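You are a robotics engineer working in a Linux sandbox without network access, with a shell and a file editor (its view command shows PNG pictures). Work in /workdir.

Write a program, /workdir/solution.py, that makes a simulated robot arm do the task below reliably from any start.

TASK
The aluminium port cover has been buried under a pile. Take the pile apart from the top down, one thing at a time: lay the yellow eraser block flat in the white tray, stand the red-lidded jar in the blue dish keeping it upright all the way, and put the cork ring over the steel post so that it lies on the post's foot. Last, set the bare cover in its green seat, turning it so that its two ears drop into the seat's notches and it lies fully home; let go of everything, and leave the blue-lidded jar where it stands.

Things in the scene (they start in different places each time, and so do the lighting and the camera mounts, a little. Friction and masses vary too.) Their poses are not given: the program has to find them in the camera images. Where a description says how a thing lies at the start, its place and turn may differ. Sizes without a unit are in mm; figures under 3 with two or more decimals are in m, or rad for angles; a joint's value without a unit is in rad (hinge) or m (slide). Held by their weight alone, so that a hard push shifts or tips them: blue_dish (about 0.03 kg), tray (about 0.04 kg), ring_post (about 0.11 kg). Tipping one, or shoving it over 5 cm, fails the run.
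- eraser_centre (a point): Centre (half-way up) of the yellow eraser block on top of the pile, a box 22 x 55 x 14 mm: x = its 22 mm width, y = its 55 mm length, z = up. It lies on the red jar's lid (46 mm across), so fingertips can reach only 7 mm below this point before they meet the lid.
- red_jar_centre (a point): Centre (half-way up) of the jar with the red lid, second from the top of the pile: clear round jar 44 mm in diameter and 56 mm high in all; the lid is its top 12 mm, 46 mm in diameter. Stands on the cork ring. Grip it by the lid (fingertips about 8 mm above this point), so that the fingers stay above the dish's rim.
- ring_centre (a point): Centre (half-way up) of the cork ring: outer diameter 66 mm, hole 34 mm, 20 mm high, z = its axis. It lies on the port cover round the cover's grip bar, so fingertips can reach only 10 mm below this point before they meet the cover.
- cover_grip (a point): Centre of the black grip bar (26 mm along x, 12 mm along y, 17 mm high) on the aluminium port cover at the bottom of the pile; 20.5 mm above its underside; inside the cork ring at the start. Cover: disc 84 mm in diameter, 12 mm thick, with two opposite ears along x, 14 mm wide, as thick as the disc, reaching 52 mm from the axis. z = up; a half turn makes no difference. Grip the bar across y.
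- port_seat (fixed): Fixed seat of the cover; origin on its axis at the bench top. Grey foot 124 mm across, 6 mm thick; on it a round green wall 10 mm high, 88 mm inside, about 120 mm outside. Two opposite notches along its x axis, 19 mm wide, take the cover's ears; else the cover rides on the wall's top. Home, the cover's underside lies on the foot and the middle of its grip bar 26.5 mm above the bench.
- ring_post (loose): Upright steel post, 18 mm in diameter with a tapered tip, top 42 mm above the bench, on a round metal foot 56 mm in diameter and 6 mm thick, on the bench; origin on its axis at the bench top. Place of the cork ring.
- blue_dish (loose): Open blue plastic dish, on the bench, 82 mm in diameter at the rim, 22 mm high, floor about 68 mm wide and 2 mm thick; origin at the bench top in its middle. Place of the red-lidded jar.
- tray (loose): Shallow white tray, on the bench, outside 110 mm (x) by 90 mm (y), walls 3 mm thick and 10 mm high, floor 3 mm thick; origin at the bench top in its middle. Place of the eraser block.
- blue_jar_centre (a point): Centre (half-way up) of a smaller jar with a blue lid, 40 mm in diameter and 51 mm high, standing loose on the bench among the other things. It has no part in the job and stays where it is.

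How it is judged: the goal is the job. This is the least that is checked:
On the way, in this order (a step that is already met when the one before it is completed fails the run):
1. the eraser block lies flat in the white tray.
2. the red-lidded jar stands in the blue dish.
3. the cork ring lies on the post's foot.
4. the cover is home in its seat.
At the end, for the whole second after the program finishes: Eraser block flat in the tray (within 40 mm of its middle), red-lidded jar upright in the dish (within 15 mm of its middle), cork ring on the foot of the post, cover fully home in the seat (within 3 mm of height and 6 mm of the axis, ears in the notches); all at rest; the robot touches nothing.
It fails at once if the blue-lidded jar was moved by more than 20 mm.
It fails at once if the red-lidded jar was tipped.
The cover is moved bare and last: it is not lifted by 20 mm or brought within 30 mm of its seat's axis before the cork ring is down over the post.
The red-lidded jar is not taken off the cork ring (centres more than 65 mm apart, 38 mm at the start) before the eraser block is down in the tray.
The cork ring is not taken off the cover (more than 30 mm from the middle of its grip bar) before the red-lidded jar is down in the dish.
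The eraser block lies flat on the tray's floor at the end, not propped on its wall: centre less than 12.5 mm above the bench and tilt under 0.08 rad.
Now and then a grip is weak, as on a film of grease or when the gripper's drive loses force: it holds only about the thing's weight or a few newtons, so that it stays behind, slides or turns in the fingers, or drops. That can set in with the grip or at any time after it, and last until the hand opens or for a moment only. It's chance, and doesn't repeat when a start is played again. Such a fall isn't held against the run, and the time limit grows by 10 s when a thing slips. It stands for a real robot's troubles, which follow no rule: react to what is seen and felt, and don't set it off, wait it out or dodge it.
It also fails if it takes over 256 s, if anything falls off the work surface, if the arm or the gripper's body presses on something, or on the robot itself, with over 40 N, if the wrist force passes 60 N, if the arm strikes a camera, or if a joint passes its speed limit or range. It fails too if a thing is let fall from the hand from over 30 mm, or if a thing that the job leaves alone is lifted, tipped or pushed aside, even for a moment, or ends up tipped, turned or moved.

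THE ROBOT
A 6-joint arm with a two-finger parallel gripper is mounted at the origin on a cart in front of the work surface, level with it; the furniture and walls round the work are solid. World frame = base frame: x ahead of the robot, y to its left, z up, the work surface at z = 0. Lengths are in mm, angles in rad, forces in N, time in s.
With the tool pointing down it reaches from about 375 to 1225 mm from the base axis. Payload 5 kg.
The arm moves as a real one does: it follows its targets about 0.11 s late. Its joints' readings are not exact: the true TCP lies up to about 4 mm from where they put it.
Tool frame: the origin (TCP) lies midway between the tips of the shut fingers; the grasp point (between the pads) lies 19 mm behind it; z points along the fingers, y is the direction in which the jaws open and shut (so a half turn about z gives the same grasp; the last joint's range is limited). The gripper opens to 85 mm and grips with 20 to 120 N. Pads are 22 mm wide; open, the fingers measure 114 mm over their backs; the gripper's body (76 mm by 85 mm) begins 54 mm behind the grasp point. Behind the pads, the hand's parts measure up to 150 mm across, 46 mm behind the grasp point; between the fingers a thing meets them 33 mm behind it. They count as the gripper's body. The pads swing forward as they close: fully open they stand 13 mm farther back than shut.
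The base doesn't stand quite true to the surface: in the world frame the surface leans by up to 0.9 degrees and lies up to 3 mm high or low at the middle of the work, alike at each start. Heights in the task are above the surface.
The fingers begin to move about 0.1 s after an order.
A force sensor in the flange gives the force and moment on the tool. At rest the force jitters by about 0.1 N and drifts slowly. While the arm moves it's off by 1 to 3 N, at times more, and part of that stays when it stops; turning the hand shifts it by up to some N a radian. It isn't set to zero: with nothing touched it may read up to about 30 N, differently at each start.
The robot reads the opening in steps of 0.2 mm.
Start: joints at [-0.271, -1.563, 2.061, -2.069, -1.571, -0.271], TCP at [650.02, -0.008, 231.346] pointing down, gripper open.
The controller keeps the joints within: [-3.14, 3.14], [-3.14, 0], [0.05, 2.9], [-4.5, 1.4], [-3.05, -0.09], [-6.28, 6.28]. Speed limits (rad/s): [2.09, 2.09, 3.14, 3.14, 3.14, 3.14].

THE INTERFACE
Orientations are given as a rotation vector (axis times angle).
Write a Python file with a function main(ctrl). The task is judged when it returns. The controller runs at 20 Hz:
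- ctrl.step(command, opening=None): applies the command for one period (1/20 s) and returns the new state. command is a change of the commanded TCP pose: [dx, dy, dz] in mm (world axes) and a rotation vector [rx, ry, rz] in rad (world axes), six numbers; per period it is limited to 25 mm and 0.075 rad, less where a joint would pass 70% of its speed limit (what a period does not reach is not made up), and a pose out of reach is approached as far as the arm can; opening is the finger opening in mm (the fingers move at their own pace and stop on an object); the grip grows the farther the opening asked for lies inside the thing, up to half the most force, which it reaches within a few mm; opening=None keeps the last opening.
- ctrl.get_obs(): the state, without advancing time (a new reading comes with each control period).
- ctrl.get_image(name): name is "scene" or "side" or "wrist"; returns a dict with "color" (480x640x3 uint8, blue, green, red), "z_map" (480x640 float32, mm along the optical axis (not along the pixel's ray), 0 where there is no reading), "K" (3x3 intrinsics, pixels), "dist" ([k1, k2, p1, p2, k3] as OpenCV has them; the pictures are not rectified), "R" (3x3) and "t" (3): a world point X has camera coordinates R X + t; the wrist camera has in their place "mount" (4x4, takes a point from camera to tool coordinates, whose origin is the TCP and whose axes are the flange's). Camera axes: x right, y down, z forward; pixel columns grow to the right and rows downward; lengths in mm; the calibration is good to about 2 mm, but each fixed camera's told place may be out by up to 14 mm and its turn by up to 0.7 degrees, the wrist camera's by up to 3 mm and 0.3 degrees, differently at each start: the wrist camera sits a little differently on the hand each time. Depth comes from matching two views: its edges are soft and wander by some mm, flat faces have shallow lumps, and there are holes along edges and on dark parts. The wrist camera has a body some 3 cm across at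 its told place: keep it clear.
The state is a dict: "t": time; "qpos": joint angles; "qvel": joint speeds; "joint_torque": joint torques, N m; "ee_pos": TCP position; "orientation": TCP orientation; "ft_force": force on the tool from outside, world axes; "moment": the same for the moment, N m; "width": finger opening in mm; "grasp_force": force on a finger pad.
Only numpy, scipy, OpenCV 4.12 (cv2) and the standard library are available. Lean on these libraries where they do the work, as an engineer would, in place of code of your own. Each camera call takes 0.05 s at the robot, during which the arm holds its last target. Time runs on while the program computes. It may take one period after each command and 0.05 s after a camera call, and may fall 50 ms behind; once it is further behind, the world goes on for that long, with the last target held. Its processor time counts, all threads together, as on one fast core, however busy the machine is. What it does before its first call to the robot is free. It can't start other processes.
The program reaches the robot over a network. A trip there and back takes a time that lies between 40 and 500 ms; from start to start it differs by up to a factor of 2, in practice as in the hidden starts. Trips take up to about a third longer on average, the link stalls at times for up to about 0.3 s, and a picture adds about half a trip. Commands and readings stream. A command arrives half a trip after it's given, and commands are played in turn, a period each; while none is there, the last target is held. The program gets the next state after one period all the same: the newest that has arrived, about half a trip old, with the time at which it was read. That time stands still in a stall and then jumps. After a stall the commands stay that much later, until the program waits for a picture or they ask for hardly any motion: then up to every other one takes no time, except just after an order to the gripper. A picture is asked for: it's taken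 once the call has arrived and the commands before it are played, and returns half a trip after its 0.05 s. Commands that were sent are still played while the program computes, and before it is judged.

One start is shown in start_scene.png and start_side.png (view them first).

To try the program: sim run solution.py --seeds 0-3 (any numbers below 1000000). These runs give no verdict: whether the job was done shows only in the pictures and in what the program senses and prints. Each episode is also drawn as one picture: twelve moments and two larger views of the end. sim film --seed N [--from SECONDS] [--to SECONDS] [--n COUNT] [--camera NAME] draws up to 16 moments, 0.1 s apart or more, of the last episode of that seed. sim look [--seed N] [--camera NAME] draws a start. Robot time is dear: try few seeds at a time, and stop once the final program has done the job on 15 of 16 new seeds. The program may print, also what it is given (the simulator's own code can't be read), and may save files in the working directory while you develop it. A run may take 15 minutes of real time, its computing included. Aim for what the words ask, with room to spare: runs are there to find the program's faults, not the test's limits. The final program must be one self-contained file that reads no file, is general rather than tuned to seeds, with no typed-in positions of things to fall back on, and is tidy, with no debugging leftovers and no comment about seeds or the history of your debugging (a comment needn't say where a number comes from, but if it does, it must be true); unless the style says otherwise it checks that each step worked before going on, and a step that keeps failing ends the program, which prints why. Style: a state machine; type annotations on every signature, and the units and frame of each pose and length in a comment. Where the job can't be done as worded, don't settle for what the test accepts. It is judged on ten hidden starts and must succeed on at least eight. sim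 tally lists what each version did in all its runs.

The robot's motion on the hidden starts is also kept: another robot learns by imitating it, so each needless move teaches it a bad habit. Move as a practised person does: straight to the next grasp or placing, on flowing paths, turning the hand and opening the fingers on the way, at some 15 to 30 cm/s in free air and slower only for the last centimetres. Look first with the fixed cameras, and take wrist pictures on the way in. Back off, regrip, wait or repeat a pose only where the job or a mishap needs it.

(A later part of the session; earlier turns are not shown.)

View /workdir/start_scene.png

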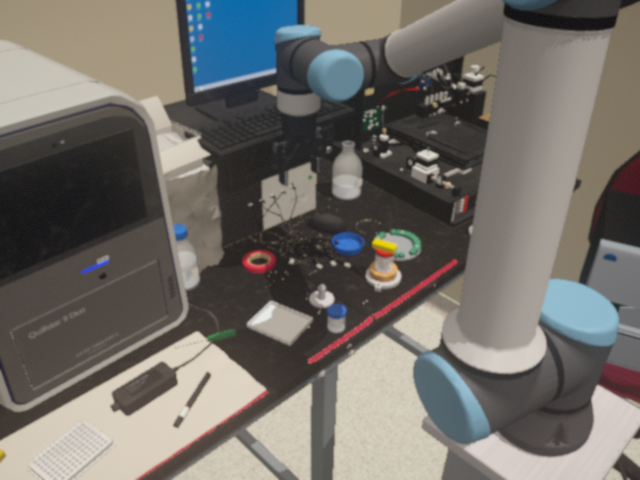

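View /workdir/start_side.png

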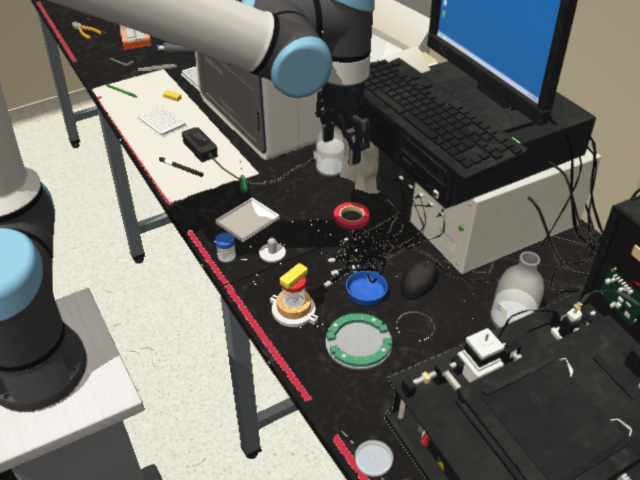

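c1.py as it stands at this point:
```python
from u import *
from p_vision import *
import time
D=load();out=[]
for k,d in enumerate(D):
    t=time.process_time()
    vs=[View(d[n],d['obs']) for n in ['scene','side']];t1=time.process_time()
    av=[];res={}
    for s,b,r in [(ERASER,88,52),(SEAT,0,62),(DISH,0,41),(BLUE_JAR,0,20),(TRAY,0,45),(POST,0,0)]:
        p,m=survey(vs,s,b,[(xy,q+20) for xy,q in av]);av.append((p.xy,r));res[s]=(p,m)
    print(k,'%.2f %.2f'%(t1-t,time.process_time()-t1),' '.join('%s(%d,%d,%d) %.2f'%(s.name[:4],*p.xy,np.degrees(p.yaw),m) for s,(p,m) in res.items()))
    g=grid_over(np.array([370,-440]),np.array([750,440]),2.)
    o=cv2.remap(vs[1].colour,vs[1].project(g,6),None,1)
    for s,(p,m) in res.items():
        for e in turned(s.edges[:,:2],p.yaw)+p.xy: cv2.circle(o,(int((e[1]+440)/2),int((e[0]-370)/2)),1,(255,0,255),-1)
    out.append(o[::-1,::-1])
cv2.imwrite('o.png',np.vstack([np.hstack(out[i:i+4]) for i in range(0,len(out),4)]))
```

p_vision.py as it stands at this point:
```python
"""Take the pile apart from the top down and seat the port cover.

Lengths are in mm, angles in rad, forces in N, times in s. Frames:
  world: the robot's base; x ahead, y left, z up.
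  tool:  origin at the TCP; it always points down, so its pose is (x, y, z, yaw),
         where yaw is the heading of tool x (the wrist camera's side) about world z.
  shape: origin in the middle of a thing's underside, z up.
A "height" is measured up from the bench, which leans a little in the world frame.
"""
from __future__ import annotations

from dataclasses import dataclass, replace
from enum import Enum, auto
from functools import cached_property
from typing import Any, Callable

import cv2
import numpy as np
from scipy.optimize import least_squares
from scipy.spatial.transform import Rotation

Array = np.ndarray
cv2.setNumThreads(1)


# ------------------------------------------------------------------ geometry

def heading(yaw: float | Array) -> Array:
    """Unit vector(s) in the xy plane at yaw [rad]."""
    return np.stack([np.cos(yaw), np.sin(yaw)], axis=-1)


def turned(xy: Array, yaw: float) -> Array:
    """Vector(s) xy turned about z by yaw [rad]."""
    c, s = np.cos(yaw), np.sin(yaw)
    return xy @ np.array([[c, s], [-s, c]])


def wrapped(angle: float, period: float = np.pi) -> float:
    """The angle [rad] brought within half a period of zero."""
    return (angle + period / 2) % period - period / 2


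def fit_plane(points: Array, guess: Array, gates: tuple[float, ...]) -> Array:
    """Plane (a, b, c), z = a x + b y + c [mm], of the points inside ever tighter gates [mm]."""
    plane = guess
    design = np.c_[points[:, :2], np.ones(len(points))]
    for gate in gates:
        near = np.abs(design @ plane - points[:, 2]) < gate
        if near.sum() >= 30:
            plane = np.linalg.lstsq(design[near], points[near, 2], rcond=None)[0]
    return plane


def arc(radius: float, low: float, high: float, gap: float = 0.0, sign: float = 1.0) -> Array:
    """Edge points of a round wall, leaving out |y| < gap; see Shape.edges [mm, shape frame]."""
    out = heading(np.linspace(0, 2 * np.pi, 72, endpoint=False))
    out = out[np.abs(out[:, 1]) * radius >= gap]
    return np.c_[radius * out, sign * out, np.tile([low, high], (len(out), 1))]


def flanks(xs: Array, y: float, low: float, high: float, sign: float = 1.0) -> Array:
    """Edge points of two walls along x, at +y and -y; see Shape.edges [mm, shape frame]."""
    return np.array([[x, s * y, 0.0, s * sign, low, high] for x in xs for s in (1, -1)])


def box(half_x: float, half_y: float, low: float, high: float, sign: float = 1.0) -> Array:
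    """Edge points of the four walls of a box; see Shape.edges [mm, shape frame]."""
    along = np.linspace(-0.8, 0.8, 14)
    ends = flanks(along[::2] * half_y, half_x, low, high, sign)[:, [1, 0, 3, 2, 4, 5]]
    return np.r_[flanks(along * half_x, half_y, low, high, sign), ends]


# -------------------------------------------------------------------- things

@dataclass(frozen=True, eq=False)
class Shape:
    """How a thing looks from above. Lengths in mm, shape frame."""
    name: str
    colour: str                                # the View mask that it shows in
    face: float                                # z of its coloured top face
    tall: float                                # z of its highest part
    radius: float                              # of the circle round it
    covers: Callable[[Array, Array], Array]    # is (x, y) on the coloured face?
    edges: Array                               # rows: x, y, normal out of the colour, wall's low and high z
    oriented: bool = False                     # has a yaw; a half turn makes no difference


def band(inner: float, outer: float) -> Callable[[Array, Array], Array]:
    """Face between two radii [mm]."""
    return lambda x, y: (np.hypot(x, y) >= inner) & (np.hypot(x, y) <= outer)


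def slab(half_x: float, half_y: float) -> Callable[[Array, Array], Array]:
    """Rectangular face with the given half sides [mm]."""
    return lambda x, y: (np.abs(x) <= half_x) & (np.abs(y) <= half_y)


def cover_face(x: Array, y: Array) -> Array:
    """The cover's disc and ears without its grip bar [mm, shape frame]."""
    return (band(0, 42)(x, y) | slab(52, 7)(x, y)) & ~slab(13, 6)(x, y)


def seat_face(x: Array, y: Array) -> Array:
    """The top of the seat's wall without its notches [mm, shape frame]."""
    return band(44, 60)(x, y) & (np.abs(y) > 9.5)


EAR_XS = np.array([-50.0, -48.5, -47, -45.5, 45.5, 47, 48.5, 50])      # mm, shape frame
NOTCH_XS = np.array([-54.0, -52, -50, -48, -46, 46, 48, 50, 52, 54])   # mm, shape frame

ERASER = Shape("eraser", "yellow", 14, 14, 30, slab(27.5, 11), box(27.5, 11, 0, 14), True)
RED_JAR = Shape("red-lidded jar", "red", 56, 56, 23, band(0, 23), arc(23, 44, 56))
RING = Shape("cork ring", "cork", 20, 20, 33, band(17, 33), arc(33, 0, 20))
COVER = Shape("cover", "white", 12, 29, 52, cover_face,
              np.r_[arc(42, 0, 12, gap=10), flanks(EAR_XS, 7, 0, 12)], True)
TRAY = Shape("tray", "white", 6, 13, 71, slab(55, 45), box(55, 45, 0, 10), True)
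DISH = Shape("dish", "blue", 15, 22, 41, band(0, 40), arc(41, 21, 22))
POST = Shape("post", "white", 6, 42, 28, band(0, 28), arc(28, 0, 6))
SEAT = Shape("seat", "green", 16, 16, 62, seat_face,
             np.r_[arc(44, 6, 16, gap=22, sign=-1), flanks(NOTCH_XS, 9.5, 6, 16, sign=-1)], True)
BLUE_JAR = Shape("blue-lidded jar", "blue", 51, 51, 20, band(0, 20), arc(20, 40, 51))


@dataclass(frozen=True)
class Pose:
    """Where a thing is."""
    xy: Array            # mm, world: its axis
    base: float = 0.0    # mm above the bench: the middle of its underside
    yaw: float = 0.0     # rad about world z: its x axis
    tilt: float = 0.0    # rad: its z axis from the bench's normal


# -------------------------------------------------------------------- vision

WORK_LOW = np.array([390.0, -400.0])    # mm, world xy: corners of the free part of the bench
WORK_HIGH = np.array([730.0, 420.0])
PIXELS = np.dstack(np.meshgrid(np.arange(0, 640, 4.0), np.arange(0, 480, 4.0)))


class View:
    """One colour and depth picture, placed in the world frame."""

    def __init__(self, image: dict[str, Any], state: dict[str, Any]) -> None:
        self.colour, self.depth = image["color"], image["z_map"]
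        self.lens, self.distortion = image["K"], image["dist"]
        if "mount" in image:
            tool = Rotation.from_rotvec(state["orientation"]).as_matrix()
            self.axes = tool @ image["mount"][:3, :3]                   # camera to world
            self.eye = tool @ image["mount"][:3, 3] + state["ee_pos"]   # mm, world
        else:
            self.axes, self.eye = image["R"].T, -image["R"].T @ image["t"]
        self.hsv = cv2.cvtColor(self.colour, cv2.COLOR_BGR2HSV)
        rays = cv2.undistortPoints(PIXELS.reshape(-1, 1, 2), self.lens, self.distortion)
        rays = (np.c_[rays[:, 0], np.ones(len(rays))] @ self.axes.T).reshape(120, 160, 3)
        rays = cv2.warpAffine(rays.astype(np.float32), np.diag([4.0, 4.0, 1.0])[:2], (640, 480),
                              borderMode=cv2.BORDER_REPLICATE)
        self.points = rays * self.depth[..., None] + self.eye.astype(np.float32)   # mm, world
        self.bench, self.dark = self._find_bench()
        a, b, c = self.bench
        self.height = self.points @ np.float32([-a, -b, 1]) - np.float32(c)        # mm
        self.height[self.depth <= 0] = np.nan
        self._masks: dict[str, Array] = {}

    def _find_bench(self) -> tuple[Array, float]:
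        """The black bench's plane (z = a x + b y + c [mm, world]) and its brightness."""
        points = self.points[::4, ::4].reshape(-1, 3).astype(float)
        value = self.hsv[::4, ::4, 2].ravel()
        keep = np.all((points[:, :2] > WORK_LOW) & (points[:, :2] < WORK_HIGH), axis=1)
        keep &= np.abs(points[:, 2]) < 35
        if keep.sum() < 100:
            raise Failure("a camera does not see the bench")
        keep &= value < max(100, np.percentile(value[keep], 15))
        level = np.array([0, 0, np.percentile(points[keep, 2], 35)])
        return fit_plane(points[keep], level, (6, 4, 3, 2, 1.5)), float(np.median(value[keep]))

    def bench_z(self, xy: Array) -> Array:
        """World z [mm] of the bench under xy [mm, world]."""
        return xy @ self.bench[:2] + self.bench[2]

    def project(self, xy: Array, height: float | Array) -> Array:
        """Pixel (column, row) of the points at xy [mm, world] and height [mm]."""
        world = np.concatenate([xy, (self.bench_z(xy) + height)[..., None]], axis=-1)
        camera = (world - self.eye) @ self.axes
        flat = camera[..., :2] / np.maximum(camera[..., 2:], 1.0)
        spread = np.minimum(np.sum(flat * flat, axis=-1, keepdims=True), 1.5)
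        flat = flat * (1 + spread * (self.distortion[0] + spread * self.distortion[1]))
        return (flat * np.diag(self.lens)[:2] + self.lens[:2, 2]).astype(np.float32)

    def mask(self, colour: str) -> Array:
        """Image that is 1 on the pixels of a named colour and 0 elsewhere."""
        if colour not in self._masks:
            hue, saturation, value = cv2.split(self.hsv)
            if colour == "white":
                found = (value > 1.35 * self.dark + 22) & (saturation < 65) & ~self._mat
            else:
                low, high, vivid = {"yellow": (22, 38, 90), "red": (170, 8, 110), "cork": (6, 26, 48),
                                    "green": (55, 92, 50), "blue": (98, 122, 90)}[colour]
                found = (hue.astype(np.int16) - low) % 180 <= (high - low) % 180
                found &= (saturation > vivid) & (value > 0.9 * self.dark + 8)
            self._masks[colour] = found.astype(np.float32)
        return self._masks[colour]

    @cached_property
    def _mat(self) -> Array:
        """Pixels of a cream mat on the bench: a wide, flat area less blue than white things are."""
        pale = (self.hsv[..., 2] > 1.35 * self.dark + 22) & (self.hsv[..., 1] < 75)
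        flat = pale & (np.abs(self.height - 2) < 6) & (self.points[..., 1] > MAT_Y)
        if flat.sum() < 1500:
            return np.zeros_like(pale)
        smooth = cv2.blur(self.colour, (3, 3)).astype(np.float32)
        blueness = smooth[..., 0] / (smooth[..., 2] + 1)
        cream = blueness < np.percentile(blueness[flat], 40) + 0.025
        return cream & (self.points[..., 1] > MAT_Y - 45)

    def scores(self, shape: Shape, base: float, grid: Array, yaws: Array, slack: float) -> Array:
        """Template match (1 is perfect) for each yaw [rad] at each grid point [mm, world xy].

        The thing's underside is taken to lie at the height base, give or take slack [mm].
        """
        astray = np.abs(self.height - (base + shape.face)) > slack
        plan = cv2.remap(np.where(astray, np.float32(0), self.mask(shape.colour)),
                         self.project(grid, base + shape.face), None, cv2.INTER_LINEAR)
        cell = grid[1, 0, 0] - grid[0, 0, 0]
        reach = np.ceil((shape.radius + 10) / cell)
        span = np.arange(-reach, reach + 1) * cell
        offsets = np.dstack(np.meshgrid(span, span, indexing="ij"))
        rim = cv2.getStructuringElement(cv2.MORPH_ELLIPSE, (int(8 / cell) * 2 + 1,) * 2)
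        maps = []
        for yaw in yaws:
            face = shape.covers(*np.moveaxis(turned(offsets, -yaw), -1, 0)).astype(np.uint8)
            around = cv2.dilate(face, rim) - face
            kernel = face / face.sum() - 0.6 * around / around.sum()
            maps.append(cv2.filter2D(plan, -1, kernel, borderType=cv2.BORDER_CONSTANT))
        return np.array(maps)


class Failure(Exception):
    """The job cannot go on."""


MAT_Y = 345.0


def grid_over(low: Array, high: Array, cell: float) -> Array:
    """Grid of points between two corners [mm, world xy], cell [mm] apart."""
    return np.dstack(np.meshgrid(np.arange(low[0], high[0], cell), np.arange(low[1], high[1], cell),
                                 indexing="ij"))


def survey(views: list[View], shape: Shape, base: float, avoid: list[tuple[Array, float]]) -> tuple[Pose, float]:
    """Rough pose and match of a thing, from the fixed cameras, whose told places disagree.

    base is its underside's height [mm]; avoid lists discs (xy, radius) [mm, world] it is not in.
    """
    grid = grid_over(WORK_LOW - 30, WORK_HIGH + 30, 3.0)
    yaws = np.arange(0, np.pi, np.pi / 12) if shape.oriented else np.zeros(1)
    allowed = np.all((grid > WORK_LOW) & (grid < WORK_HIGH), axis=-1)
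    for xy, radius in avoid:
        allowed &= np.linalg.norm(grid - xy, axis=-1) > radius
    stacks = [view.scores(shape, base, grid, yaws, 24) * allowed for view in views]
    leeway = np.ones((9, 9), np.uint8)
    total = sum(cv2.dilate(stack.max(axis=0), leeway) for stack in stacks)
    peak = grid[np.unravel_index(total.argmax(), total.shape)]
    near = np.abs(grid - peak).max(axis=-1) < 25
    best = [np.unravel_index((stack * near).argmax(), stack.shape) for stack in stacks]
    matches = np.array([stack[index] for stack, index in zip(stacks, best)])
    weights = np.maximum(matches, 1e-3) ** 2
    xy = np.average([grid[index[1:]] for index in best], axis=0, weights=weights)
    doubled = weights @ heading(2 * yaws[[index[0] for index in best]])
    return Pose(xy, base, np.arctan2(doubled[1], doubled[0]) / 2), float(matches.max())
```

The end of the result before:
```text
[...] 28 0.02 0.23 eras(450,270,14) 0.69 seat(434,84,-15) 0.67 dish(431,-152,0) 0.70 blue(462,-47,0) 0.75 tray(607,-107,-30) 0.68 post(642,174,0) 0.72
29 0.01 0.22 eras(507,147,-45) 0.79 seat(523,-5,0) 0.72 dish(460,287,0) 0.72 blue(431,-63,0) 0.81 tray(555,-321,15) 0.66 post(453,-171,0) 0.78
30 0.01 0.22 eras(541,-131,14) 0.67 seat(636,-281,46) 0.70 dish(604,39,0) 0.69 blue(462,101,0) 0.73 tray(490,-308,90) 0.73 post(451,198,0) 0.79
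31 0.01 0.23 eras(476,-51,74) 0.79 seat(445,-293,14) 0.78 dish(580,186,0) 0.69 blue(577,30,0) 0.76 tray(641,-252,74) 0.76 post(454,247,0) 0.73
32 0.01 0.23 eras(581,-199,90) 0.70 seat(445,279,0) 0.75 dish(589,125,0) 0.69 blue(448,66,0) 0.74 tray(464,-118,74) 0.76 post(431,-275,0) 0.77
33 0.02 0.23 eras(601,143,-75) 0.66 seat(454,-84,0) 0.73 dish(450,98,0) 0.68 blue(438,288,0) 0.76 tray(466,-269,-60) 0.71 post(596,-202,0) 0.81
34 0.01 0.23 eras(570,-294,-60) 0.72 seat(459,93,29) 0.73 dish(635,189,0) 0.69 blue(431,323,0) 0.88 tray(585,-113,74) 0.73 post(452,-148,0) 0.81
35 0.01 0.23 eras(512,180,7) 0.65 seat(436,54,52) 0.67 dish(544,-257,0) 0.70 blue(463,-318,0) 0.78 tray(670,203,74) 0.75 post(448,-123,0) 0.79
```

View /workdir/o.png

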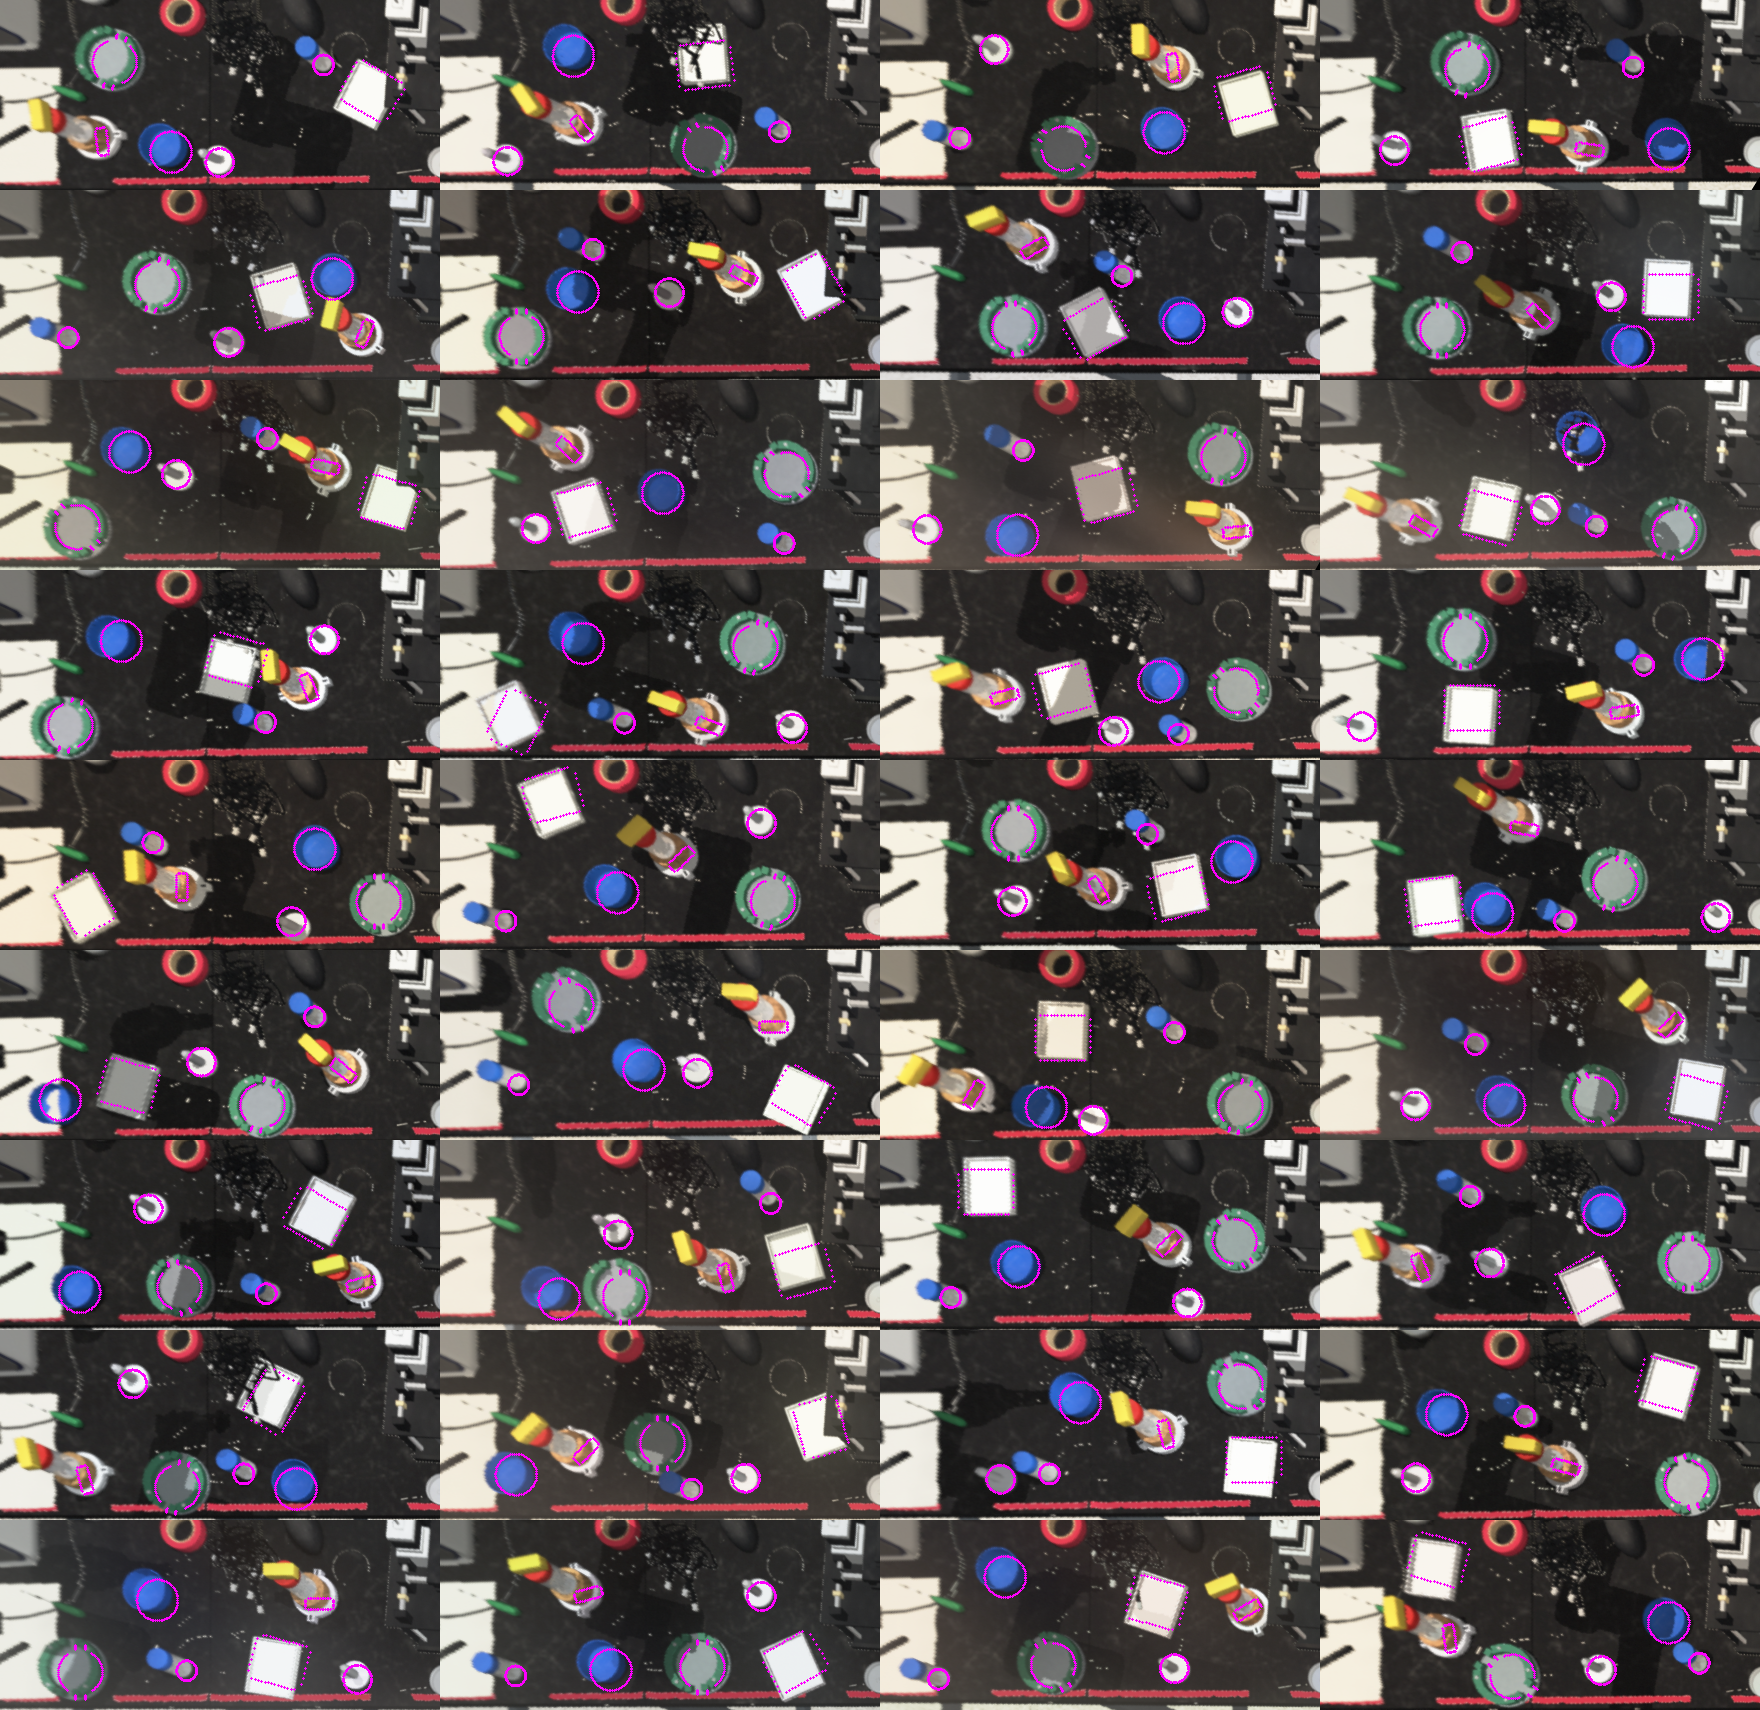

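```bash
cd /workdir; python3 - <<'E'
s=open('p_vision.py').read()
a=s.index('        rim = cv2.getStructuringElement');b=s.index('class Failure')
s=s[:a]+'''        faces = [shape.covers(*np.moveaxis(turned(offsets, -yaw), -1, 0)).astype(np.uint8) for yaw in yaws]
        mean_face = np.mean(faces, axis=0)
        maps = []
        for face in faces:
            away = cv2.distanceTransform(1 - face, cv2.DIST_L2, 3) * cell
            around = (away > 6) & (away < 14)
            kernel = face / face.sum() - 0.6 * around / around.sum()
            if shape.oriented:      # stress the features that tell this yaw from the others
                kernel += 0.5 * (face - mean_face) / np.abs(face - mean_face).sum()
            maps.append(cv2.filter2D(plan, -1, kernel, borderType=cv2.BORDER_CONSTANT))
        return np.array(maps)

    def locate(self, shape: Shape, guess: Pose, reach: float, slack: float = 10.0,
               least: float = 0.25) -> Pose | None:
        """Exact pose of a thing within reach [mm] of a guess whose height is good to slack [mm].

        None if nothing there matches at least as well as least.
        """
        half = reach + shape.radius + 14
        grid = grid_over(guess.xy - half, guess.xy + half, 2.0)
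        yaws = np.arange(0, np.pi, np.pi / 18) if shape.oriented else np.zeros(1)
        stack = self.scores(shape, guess.base, grid, yaws, slack)
        stack *= np.linalg.norm(grid - guess.xy, axis=-1) <= reach
        best = np.unravel_index(stack.argmax(), stack.shape)
        if stack[best] < least:
            return None
        return self._fit_edges(shape, Pose(grid[best[1:]], guess.base, yaws[best[0]]))

    def measure(self, shape: Shape, guess: Pose, reach: float, slack: float = 15.0) -> Pose | None:
        """As locate, for a thing whose height and tilt are also to be read from the depth."""
        pose = self.locate(shape, guess, reach, slack)
        if pose is None:
            return None
        spots = grid_over(np.full(2, -shape.radius), np.full(2, shape.radius), 1.0)
        inner = cv2.erode(shape.covers(spots[..., 0], spots[..., 1]).astype(np.uint8),
                          np.ones((9, 9), np.uint8), borderValue=0)
        pixels = self.project(turned(spots[inner > 0], pose.yaw) + pose.xy, pose.base + shape.face)
        column, row = np.clip(np.rint(pixels).astype(int), 0, [639, 479]).T
        top = np.c_[self.points[row, column, :2] - pose.xy, self.height[row, column]]
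        top = top[(self.mask(shape.colour)[row, column] > 0) & np.isfinite(top[:, 2])]
        if len(top) < 40:
            return None
        a, b, c = fit_plane(top, np.array([0, 0, np.median(top[:, 2])]), (10, 4, 2, 1))
        along = (self.eye[2] - self.bench_z(pose.xy) - c) / (
            self.eye[2] - self.bench_z(pose.xy) - pose.base - shape.face)
        xy = self.eye[:2] + (pose.xy - self.eye[:2]) * along
        return self._fit_edges(shape, Pose(xy, c - shape.face, pose.yaw, np.arctan(np.hypot(a, b))))

    def _fit_edges(self, shape: Shape, pose: Pose) -> Pose | None:
        """The pose that lays the shape's outline on its colour's edges; None if too few are seen."""
        mask = cv2.GaussianBlur(self.mask(shape.colour), (5, 5), 0.8)
        nearest = cv2.erode(np.where(self.depth > 0, self.depth, np.float32(1e4)), np.ones((3, 3), np.uint8))
        for reach in (6.0, 3.0, 2.0):
            steps = np.arange(-reach - 1, reach + 1.01, 0.25)
            arms, normals = turned(shape.edges[:, :2], pose.yaw), turned(shape.edges[:, 2:4], pose.yaw)
            spots = pose.xy + arms
            # A wall that faces the camera ends the outline at its foot, any other at its top.
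            facing = np.sum(normals * (self.eye[:2] - spots), axis=1) > 0
            heights = pose.base + np.where(facing, shape.edges[:, 4], shape.edges[:, 5])
            pixels = self.project(spots[:, None] + steps[:, None] * normals[:, None], heights[:, None])
            profile = cv2.remap(mask, pixels, None, cv2.INTER_LINEAR, borderMode=cv2.BORDER_REPLICATE)
            falls = (profile[:, :-1] >= 0.5) & (profile[:, 1:] < 0.5)
            where = np.where(falls, np.abs(steps[:-1] + 0.125), np.inf).argmin(axis=1)
            rows = np.arange(len(spots))
            edge = pixels[rows, where]
            column, row = np.clip(np.rint(edge).astype(int), 0, [639, 479]).T
            distance = (np.c_[spots, self.bench_z(spots) + pose.base + shape.edges[:, 5]] - self.eye) @ self.axes[:, 2]
            seen = falls.any(axis=1) & (nearest[row, column] > distance - 8)
            if seen.sum() < 10:
                return None
            offsets = steps[where][seen] + 0.125
            swing = (arms[:, 0] * normals[:, 1] - arms[:, 1] * normals[:, 0]) / shape.radius
            design = np.c_[normals, swing][seen]
            shift = least_squares(lambda p: np.r_[design @ p - offsets, 0.1 * p], np.zeros(3),
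                                  loss="cauchy", f_scale=reach / 5).x
            pose = replace(pose, xy=pose.xy + shift[:2], yaw=pose.yaw + shift[2] / shape.radius)
        DBG.append((self, shape, pose, edge[seen], design @ shift - offsets))
        return pose


DBG = []


'''+s[b:]
s=s.replace("(shape.radius + 10) / cell","(shape.radius + 14) / cell")
open('p_vision.py','w').write(s)
E
python3 c1.py | cut -c1-200 | head -5
cat > p_rest.py <<'E'


# -------------------------------------------------------------------- motion

PERIOD = 0.05                    # s
SPEED, ACCEL = 270.0, 800.0      # mm/s, mm/s^2: across the bench
LIFT_SPEED = 200.0               # mm/s: up and down
TURN_SPEED, TURN_ACCEL = 1.3, 4.0   # rad/s, rad/s^2
CAMERA = np.array([76.0, 142.0])    # mm: the wrist camera ahead of and above the TCP
FURNITURE = np.array([           # mm, world: lowest and highest corners of what walls the work in
    [[735, -290, 190], [1200, 170, 335]],
    [[650, 310, 0], [1200, 900, 450]],
    [[480, -900, 0], [1200, -378, 110]],
], dtype=float)


def stroke(length: float, speed: float, accel: float, least: float = 0.0) -> Array:
    """Progress (0 to 1) at each period of a smooth move over length [mm or rad], lasting least [s] or more."""
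    length = max(abs(length), 1e-6)
    ramp = min(speed / accel, np.sqrt(length / accel))
    duration = ramp + length / (accel * ramp)
    count = int(np.ceil(max(duration, least, 0.15) / PERIOD - 1e-6))
    time = (np.arange(count) + 0.5) / count * duration
    pace = np.sin(np.pi / 2 * np.minimum(np.minimum(time, duration - time) / ramp, 1)) ** 2
    return np.cumsum(pace) / pace.sum()


def level_stroke(change: Array, least: float = 0.0) -> Array:
    """Progress of a move in xy and yaw together, for a change of tool pose [mm, rad, world]."""
    turn = stroke(change[3], TURN_SPEED, TURN_ACCEL, least)
    shift = stroke(np.linalg.norm(change[:2]), SPEED, ACCEL, least)
    return turn if len(turn) > len(shift) else shift


def blend(start: Array, parts: list[tuple[Array, Array, int]]) -> Array:
    """Tool poses [mm, rad, world], one a period, from overlapping (change, progress, first period) strokes."""
    count = max(first + len(progress) for _, progress, first in parts)
    path = np.tile(start, (count, 1))
    for change, progress, first in parts:
        path += np.r_[np.zeros(first), progress, np.ones(count - first - len(progress))][:, None] * change
    return path


UP = np.array([0.0, 0, 1, 0])
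LEVEL = np.array([1.0, 1, 0, 1])


def arch(start: Array, goal: Array, leave: float, over: float) -> Array:
    """Path between tool poses [mm, rad, world] that sets off sideways at z = leave and crosses at z = over."""
    over = max(over, start[2], goal[2])
    rise, fall = stroke(over - start[2], LIFT_SPEED, ACCEL), stroke(over - goal[2], LIFT_SPEED, ACCEL)
    wait = int(np.sum(start[2] + rise * (over - start[2]) < min(leave, over - 2)))
    across = level_stroke(goal - start)
    return blend(start, [(UP * (over - start[2]), rise, 0), (LEVEL * (goal - start), across, wait),
                         (UP * (goal[2] - over), fall, max(wait + len(across) + 1 - len(fall), 0))])


def swoop(start: Array, goal: Array, gate: float, creep: float, creep_speed: float) -> Array:
    """Path down to a tool pose [mm, rad, world], lined up before z = gate, the last creep mm at creep_speed."""
    creep = min(creep, start[2] - goal[2])
    drop = start[2] - goal[2] - creep
    fall, across = stroke(drop, LIFT_SPEED, ACCEL), level_stroke(goal - start, 0.3)
    free = int(np.sum(start[2] - fall * drop > gate))
    if free < len(across):      # sink more gently, so that the hand never hangs still
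        fall = stroke(drop, LIFT_SPEED, ACCEL, min(len(fall) * len(across) / max(free, 1) * PERIOD, 1.0))
        free = int(np.sum(start[2] - fall * drop > gate))
    wait = max(len(across) - free, 0)
    return blend(start, [(LEVEL * (goal - start), across, 0), (-UP * drop, fall, wait),
                         (-UP * creep, stroke(creep, creep_speed, 150.0), wait + max(len(fall) - 4, 0))])


def tip_setback(opening: float) -> float:
    """How far [mm] the fingertips stand behind the TCP at an opening [mm]: they swing on an arc."""
    return 13.0 * (57 - np.sqrt(57 ** 2 - (opening / 2 - 5) ** 2)) / 14.1


def furniture_gap(path: Array) -> float:
    """Least distance [mm] from the camera and the fingers' knuckles to the furniture, over tool poses [world]."""
    ahead, beside = heading(path[:, 3]), heading(path[:, 3] + np.pi / 2)
    spots = np.concatenate([np.c_[path[:, :2] + CAMERA[0] * ahead, path[:, 2] + CAMERA[1]],
                            np.c_[path[:, :2] + 55 * beside, path[:, 2] + 65],
                            np.c_[path[:, :2] - 55 * beside, path[:, 2] + 65]])[:, None]
    outside = np.maximum(np.maximum(FURNITURE[:, 0] - spots, spots - FURNITURE[:, 1]), 0)
    return float(np.linalg.norm(outside, axis=-1).min()) - 22.0


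class Slip(Exception):
    """The thing has left the fingers."""


class Bump(Exception):
    """The hand or its load has met something on the way down."""


class Arm:
    """The robot, driven along paths of tool poses (x, y, z [mm], yaw [rad]) in the world frame."""

    def __init__(self, ctrl: Any) -> None:
        self.ctrl = ctrl
        self.state = ctrl.get_obs()
        self.target = self.pose()          # the commanded tool pose
        self.pace = np.zeros(4)            # its change in the last period
        self.held_width: float | None = None   # mm: the opening on the thing in the fingers
        self.side_error = 0.0              # mm along tool y: the wrist camera's true place less its told one

    def pose(self) -> Array:
        """The tool pose as last read [mm, rad, world]."""
        tool = Rotation.from_rotvec(self.state["orientation"]).as_matrix()
        return np.r_[self.state["ee_pos"], np.arctan2(tool[1, 0], tool[0, 0])]

    def step(self, change: Array, opening: float | None = None) -> None:
        """One period: change the commanded tool pose [mm, rad, world] and the opening [mm]."""
        self.state = self.ctrl.step([*change[:3], 0.0, 0.0, change[3]], opening)
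        self.target, self.pace = self.target + change, change

    def hold(self, duration: float, opening: float | None = None) -> None:
        """Keep still for duration [s]."""
        for _ in range(round(duration / PERIOD)):
            self.step(np.zeros(4), opening)

    def follow(self, path: Array, opening: float | None = None, guard: float = np.inf) -> None:
        """Run a path [mm, rad, world]; stop if the load slips out or the tool is pushed up by guard [N]."""
        rest = self.state["ft_force"][2]
        for pose in path:
            self.step(pose - self.target, opening)
            if self.state["ft_force"][2] - rest > guard:
                raise Bump
            if self.load_lost():
                for share in (0.75, 0.6, 0.4):
                    self.step(self.pace * share)
                raise Slip

    def load_lost(self) -> bool:
        """Have the fingers closed past the thing that they held?"""
        return self.held_width is not None and self.state["width"] < self.held_width - SQUEEZE / 2

    def grip(self, width: float) -> bool:
        """Close on a thing width [mm] wide; True once the fingers have stopped on it."""
        before = self.state["width"]
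        widths = []
        for _ in range(40):
            self.step(np.zeros(4), width - SQUEEZE)
            widths.append(self.state["width"])
            if abs(widths[-1] - width) < 3 and self.state["grasp_force"] > 8 and np.ptp(widths[-2:]) < 0.5:
                self.held_width = widths[-1]
                return True
            if len(widths) > 10 and widths[-1] < before - 2 and np.ptp(widths[-10:]) < 0.3:
                break
        return False

    def release(self, opening: float) -> None:
        """Open the fingers to opening [mm]."""
        self.held_width = None
        self.hold(0.25, opening)

    def wrist_view(self, settle: float = 0.1) -> View:
        """A wrist picture, taken after settle [s] for the arm to catch up with its target."""
        self.hold(settle)
        image = self.ctrl.get_image("wrist")
        self.state = self.ctrl.get_obs()
        mount = np.array(image["mount"])
        mount[1, 3] += self.side_error
        return View({**image, "mount": mount}, self.state)

    def fixed_views(self) -> list[View]:
        """A picture from each fixed camera."""
        return [View(self.ctrl.get_image(name), self.state) for name in ("scene", "side")]


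# ------------------------------------------------------------------- the job

SQUEEZE = 6.0        # mm: how far inside a thing the fingers are sent
TRIES = 4            # at each step
PILE = {ERASER: 88.0, RED_JAR: 32.0, RING: 12.0, COVER: 0.0}   # mm above the bench: undersides in the pile


@dataclass(frozen=True)
class Step:
    """One pick and place. Lengths in mm."""
    thing: Shape
    place: Shape
    width: float        # of the thing between the pads
    tips: float         # of the fingertips above the thing's underside, in the grip
    approach: float     # opening on the way to the thing
    let_go: float       # opening that frees it
    floor: float        # height of its underside once in place
    tolerance: float    # of its axis from the place's, once in place
    stand_off: float    # by which the hand stops short of the place, to see past its load
    creep: float        # length of the slow end of the way down
    creep_speed: float  # mm/s there


STEPS = (
    Step(ERASER, TRAY, 22, 4.5, 46, 38, 3, 25, 0, 10, 30),
    Step(RED_JAR, DISH, 46, 37, 70, 64, 2, 11, 20, 12, 30),
    Step(RING, POST, 66, 5.5, 85, 82, 6, 9.5, 35, 25, 50),
    Step(COVER, SEAT, 12, 17.5, 40, 30, 6, 4, 35, 13, 14),
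)


class State(Enum):
    SURVEY = auto()      # find everything roughly, with the fixed cameras
    APPROACH = auto()    # go over the thing and measure it
    GRASP = auto()       # go down and grip it
    CARRY = auto()       # bring it near its place; measure both
    SET_DOWN = auto()    # lower it and let go
    CHECK = auto()       # see that it lies as it should
    SEARCH = auto()      # after a mishap: find the thing again
    FINISH = auto()      # lift the hand clear
    DONE = auto()


class Job:
    """The state machine. Each handler does one state's work and returns the next state."""

    def __init__(self, ctrl: Any) -> None:
        self.arm = Arm(ctrl)
        self.poses: dict[Shape, Pose] = {}     # latest estimate for each thing
        self.bench = np.zeros(3)               # plane z = a x + b y + c [mm, world] in the latest wrist picture
        self.index = 0                         # into STEPS
        self.mishaps = 0                       # in the present step
        self.in_hand = np.zeros(4)             # the load's underside less the tool pose [mm, rad], xy along the tool's heading

    @property
    def step(self) -> Step:
        return STEPS[self.index]

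    def run(self) -> None:
        handlers = {State.SURVEY: self.survey, State.APPROACH: self.approach, State.GRASP: self.grasp,
                    State.CARRY: self.carry, State.SET_DOWN: self.set_down, State.CHECK: self.check,
                    State.SEARCH: self.search, State.FINISH: self.finish}
        state = State.SURVEY
        while state is not State.DONE:
            try:
                state = handlers[state]()
            except Slip:
                self.poses[self.step.thing] = Pose(self.arm.pose()[:2])
                state = self.mishap("slipped from the fingers")

    def mishap(self, what: str, then: State = State.SEARCH) -> State:
        """Note that the present step went wrong; end the job if it keeps doing so."""
        self.mishaps += 1
        message = f"the {self.step.thing.name} {what}"
        if self.mishaps >= TRIES:
            raise Failure(f"{message}, and this step has now failed {TRIES} times")
        print(f"{self.arm.state['t']:.1f} s: {message}")
        return then

    # Helpers

    def look(self, settle: float = 0.1) -> View:
        """A wrist picture, which also renews the bench's plane."""
        view = self.arm.wrist_view(settle)
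        self.bench = view.bench
        return view

    def z(self, xy: Array, height: float) -> float:
        """World z [mm] of a height [mm] above the bench at xy [mm, world]."""
        return float(xy @ self.bench[:2] + self.bench[2] + height)

    def skyline(self, start: Array, end: Array, margin: float) -> float:
        """Height [mm] of the tallest other thing within margin [mm] of a line [mm, world xy]."""
        line = np.linspace(start, end, 30)
        return max([pose.base + shape.tall for shape, pose in self.poses.items()
                    if shape is not self.step.thing
                    and np.linalg.norm(line - pose.xy, axis=1).min() < shape.radius + margin], default=0.0)

    def route(self, goal: Array, hang: float, free: float) -> Array:
        """Path to a tool pose [mm, rad, world] for a load that hangs hang [mm] below the TCP.

        It sets off sideways once the load's underside is at the height free [mm].
        """
        start = self.arm.target
        here, there = start[:2], goal[:2]
        leave = self.z(here, max(free, self.skyline(here, here, 75)) + hang + 3)
        over = max(self.z(xy, self.skyline(here, there, 65) + hang + 15) for xy in (here, there))
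        goal = goal.copy()
        goal[2] = max(goal[2], self.z(there, self.skyline(there, there, 65) + hang + 15))
        return arch(start, goal, leave, max(over, leave + 10))

    def crowding(self, pose: Array, opening: float, spared: tuple[Shape, ...]) -> float:
        """By how much [mm] the hand at a tool pose [mm, rad, world] lacks room among things and furniture."""
        lack = max(0.0, 12 - furniture_gap(pose[None] + UP * np.array([[0], [45], [90]])))
        for shape, other in self.poses.items():
            above = self.z(other.xy, other.base + shape.tall) - pose[2]
            if shape not in spared and above > -3:
                half = [16, opening / 2 + 16] if above < 35 else [38, 75]
                outside = np.abs(turned(other.xy - pose[:2], -pose[3])) - half
                lack += max(0.0, 12 + shape.radius - np.linalg.norm(np.maximum(outside, 0)))
        return lack

    def best_yaw(self, yaws: Array, cost: Callable[[float], float]) -> float:
        """Of these yaws [rad, world], each also a full turn on, the one with the least cost and turning."""
        now = self.arm.target[3]
        yaws = np.concatenate([yaws + turns * 2 * np.pi for turns in (-1, 0, 1)])
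        yaws = yaws[(np.abs(yaws) < 4.2) & (np.abs(yaws - now) < 4.2)]
        best, lowest = now, np.inf
        for yaw in yaws[np.argsort(np.abs(yaws - now))]:
            if abs(yaw - now) < lowest and (total := abs(yaw - now) + cost(yaw)) < lowest:
                best, lowest = yaw, total
        return float(best)

    def yaws_for(self, yaw: float | None) -> Array:
        """Tool yaws [rad, world] that line up with a yaw, or all round if it is None."""
        if yaw is None:
            return wrapped(self.arm.target[3] + np.arange(24) * np.pi / 12, 2 * np.pi)
        return wrapped(yaw + np.array([0, np.pi]), 2 * np.pi)

    def grip_pose(self, yaw: float) -> Array:
        """Tool pose [mm, rad, world] that grips the present thing."""
        step, pose = self.step, self.poses[self.step.thing]
        return np.r_[pose.xy, self.z(pose.xy, pose.base + step.tips - tip_setback(step.width)), yaw]

    def place_pose(self, yaw: float) -> Array:
        """Tool pose [mm, rad, world] that holds the load just above its resting place."""
        xy = self.poses[self.step.place].xy
        return np.r_[xy - turned(self.in_hand[:2], yaw), self.z(xy, self.step.floor + 1.5) - self.in_hand[2], yaw]

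    # States

    def survey(self) -> State:
        views = self.arm.fixed_views()
        for shape in (ERASER, SEAT, DISH, BLUE_JAR, TRAY, POST):
            taken = [(pose.xy, min(other.radius, 52) + 20) for other, pose in self.poses.items()]
            pose, match = survey(views, shape, PILE.get(shape, 0.0), taken)
            if match < 0.3:
                raise Failure(f"the fixed cameras do not show the {shape.name}")
            self.poses[shape] = pose
            if shape is ERASER:
                self.poses.update({thing: replace(pose, base=base) for thing, base in PILE.items()})
        return State.APPROACH

    def approach(self) -> State:
        step, guess = self.step, self.poses[self.step.thing]
        spared = tuple(shape for shape, pose in self.poses.items() if np.linalg.norm(pose.xy - guess.xy) < 25)

        def path(yaw: float) -> Array:
            hover = np.r_[guess.xy, self.z(guess.xy, guess.base + step.thing.tall + 50), yaw]
            return self.route(hover, 0.0, 0.0)

        def cost(yaw: float) -> float:
            return (self.crowding(self.grip_pose(yaw), step.approach, spared) + max(0, 6 - furniture_gap(path(yaw)))) / 2

        yaw = self.best_yaw(self.yaws_for(guess.yaw if step.thing.oriented else None), cost)
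        route = path(yaw)
        self.arm.follow(route[:8])
        self.arm.follow(route[8:], max(step.approach, 70))
        view = self.look()
        pose = view.measure(step.thing, guess, 35)
        if pose is None:
            return self.mishap("is not where it was expected")
        self.poses[step.thing] = pose
        if self.index == 0 and not self.mishaps:
            for shape in self.poses.keys() - {ERASER}:
                self.poses[shape] = replace(self.poses[shape], xy=self.poses[shape].xy + pose.xy - guess.xy)
        if step.thing is RING:
            self.poses[COVER] = view.locate(COVER, self.poses[COVER], 20, least=0.1) or self.poses[COVER]
        return State.GRASP

    def grasp(self) -> State:
        step, pose, now = self.step, self.poses[self.step.thing], self.arm.target
        goal = self.grip_pose(now[3] + wrapped(pose.yaw - now[3]) if step.thing.oriented else now[3])
        try:
            self.arm.follow(swoop(now, goal, self.z(pose.xy, pose.base + step.thing.tall + 4), 8, 40),
                            step.approach, guard=12)
        except Bump:
            return self.mishap("could not be reached: the fingers met something")
        if not self.arm.grip(step.width):
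            return self.mishap("was not gripped")
        self.in_hand = np.array([0, 0, tip_setback(step.width) - step.tips, 0])
        return State.CARRY

    def carry(self) -> State:
        step, place, start = self.step, self.poses[self.step.place], self.arm.target
        hang = -self.in_hand[2]

        def path(yaw: float) -> Array:
            back = (start[:2] - place.xy) / max(np.linalg.norm(start[:2] - place.xy), 1)
            short = step.stand_off * turned(np.array([-1, 0.5 * turned(back, -yaw)[1]]), yaw)
            hover = np.r_[place.xy + short, self.z(place.xy, max(step.place.tall + 20, 48) + hang), yaw]
            return self.route(hover, hang, self.poses[step.thing].base + 5)

        def cost(yaw: float) -> float:
            return (self.crowding(self.place_pose(yaw), step.let_go, (step.thing, step.place))
                    + max(0, 6 - furniture_gap(path(yaw)))) / 2

        self.arm.follow(path(self.best_yaw(self.yaws_for(place.yaw if step.place is SEAT else None), cost)))
        view, tool = self.look(), self.arm.pose()
        if self.arm.load_lost():
            raise Slip
        load = view.measure(step.thing, Pose(tool[:2], tool[2] - hang - self.z(tool[:2], 0)), 12)
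        if load is None:
            raise Failure("no load")
        self.in_hand = np.r_[turned(load.xy - tool[:2], -tool[3]), self.z(load.xy, load.base) - tool[2],
                             wrapped(load.yaw - tool[3]) if step.thing.oriented else 0]
        print('in hand', self.in_hand.round(2), round(-hang, 2), round(load.tilt, 3))
        found = view.locate(step.place, place, 30, 14, least=0.15)
        if found is None:
            raise Failure(f"the wrist camera does not show the {step.place.name}")
        self.poses[step.place] = found
        return State.SET_DOWN

    def set_down(self) -> State:
        step, place, now = self.step, self.poses[self.step.place], self.arm.target
        yaw = now[3] + wrapped(place.yaw - self.in_hand[3] - now[3]) if step.place is SEAT else now[3]
        gate = self.z(place.xy, step.place.tall + 4) - self.in_hand[2]
        try:
            self.arm.follow(swoop(now, self.place_pose(yaw), gate, step.creep, step.creep_speed), guard=8)
        except Bump:
            print('bump')
        self.arm.release(step.let_go)
        self.poses[step.thing] = Pose(place.xy, step.floor, yaw + self.in_hand[3])
        return State.CHECK

    def check(self) -> State:
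        step, place = self.step, self.poses[self.step.place]
        pose = self.look(0).measure(step.thing, self.poses[step.thing], 30)
        if pose is None:
            return self.mishap(f"is not to be seen at the {step.place.name}")
        print('check', (pose.xy - place.xy).round(1), round(pose.base - step.floor, 1), round(pose.tilt, 3), round(wrapped(pose.yaw - place.yaw), 3))
        self.poses[step.thing] = pose
        if step is STEPS[-1]:
            return State.FINISH
        self.index, self.mishaps = self.index + 1, 0
        return State.APPROACH

    def search(self) -> State:
        raise Failure("search")

    def finish(self) -> State:
        self.arm.follow(blend(self.arm.target, [(UP * 50, stroke(50, LIFT_SPEED, ACCEL), 0)]))
        print("Done: the cover is home.")
        return State.DONE


def main(ctrl: Any) -> None:
    try:
        Job(ctrl).run()
    except Failure as failure:
        print(f"Stopped: {failure}.")
E
cat > p_dbg.py <<'E'


_main = main
def main(ctrl):
    import pickle, time, os, traceback
    class C:
        def __init__(s): s.log=[]; s.ims=[]
        def get_obs(s):
            o=ctrl.get_obs()
            if s.ims and s.ims[-1][2] is None: s.ims[-1][2]=o
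            return o
        def step(s,c,opening=None):
            o=ctrl.step(c,opening); s.log.append((c,opening,o)); return o
        def get_image(s,n):
            im=ctrl.get_image(n); s.ims.append([n,im,None if n=='wrist' else {},len(s.log)]); return im
    c=C()
    try: _main(c)
    except Exception: traceback.print_exc(file=__import__('sys').stdout)
    tag='%03d'%(int(c.ims[0][1]['t'][0]*1000)%1000)+'%03d'%(int(c.ims[0][1]['t'][1]*1000)%1000)
    print('tag',tag)
    dbg=[([i for i,x in enumerate(c.ims) if x[1]['color'] is v.colour][0],s.name,p.xy,p.base,p.yaw,p.tilt,e,r) for v,s,p,e,r in globals().get('DBG',[])]
    pickle.dump((c.log,c.ims,dbg),open(f'd/r_{tag}.pkl','wb'))
E
cat p_vision.py p_rest.py p_dbg.py > dev.py; sim run dev.py --seeds 0-1
```

```text
0 0.02 0.25 eras(470,239,7) 1.09 seat(625,212,-15) 1.00 dish(456,99,0) 0.85 blue(622,-206,0) 0.97 tray(554,-296,-30) 0.98 post(425,0,0) 0.95
1 0.02 0.24 eras(495,158,45) 1.10 seat(452,-90,29) 1.02 dish(654,174,0) 0.83 blue(487,-238,0) 0.97 tray(628,-86,-33) 0.90 post(428,305,0) 0.92
2 0.02 0.24 eras(614,-147,1) 1.07 seat(454,72,59) 1.02 dish(493,-137,0) 0.93 blue(472,282,0) 0.97 tray(540,-296,15) 1.14 post(654,213,0) 0.95
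3 0.01 0.24 eras(446,-95,81) 1.11 seat(611,146,-15) 1.08 dish(461,-268,0) 0.95 blue(613,-184,0) 0.99 tray(462,98,0) 1.06 post(451,291,0) 0.96
4 0.02 0.24 eras(459,-282,-21) 1.07 seat(561,124,-15) 1.09 dish(578,-238,0) 0.92 blue(453,304,0) 0.94 tray(533,-122,15) 1.13 post(445,-15,0) 0.95
seed 0: stopped at 35.39 s: the force at the wrist passed 60 N (35.39 s, 0.57 s of it while the program computed)
  peaks (forces smoothed over 0.04 s; joint_speed as a share of its limit): {'wrist_N': 60.42, 'joint_speed': 0.43}
  printed:
    in hand [-0.12 -1.9  -4.38  0.03] -4.21 0.009
    check [0.4 0.8] 0.5 0.002 1.126
    in hand [ -1.33  -1.57 -35.06   0.  ] -34.31 0.005
    check [-0.7  0.7] 0.3 0.002 0.0
    in hand [-0.4  -1.99 -4.35  0.  ] 1.28 0.006
    check [-0.9  0.2] 0.5 0.001 0.0
    in hand [ -0.13  -1.19 -18.     0.18] -17.49 0.013
    bump
seed 1: ran (19.93 s, 0.42 s of it while the program computed)
  peaks (forces smoothed over 0.04 s; joint_speed as a share of its limit): {'wrist_N': 14.27, 'joint_speed': 0.39}
  printed:
    in hand [-0.28  0.96 -4.23  0.03] -4.21 0.005
    check [0.2 0.5] 0.5 0.007 0.274
    in hand [ -0.71   1.63 -34.89   0.  ] -34.31 0.003
    check [1.  0.6] 0.5 0.006 0.0
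    18.4 s: the cork ring was not gripped
    Stopped: search.
    tag 996113
seed 0 drawn, picture: /workdir/pics/film_40_0.png
seed 1 drawn, picture: /workdir/pics/film_40_1.png
2 run
```

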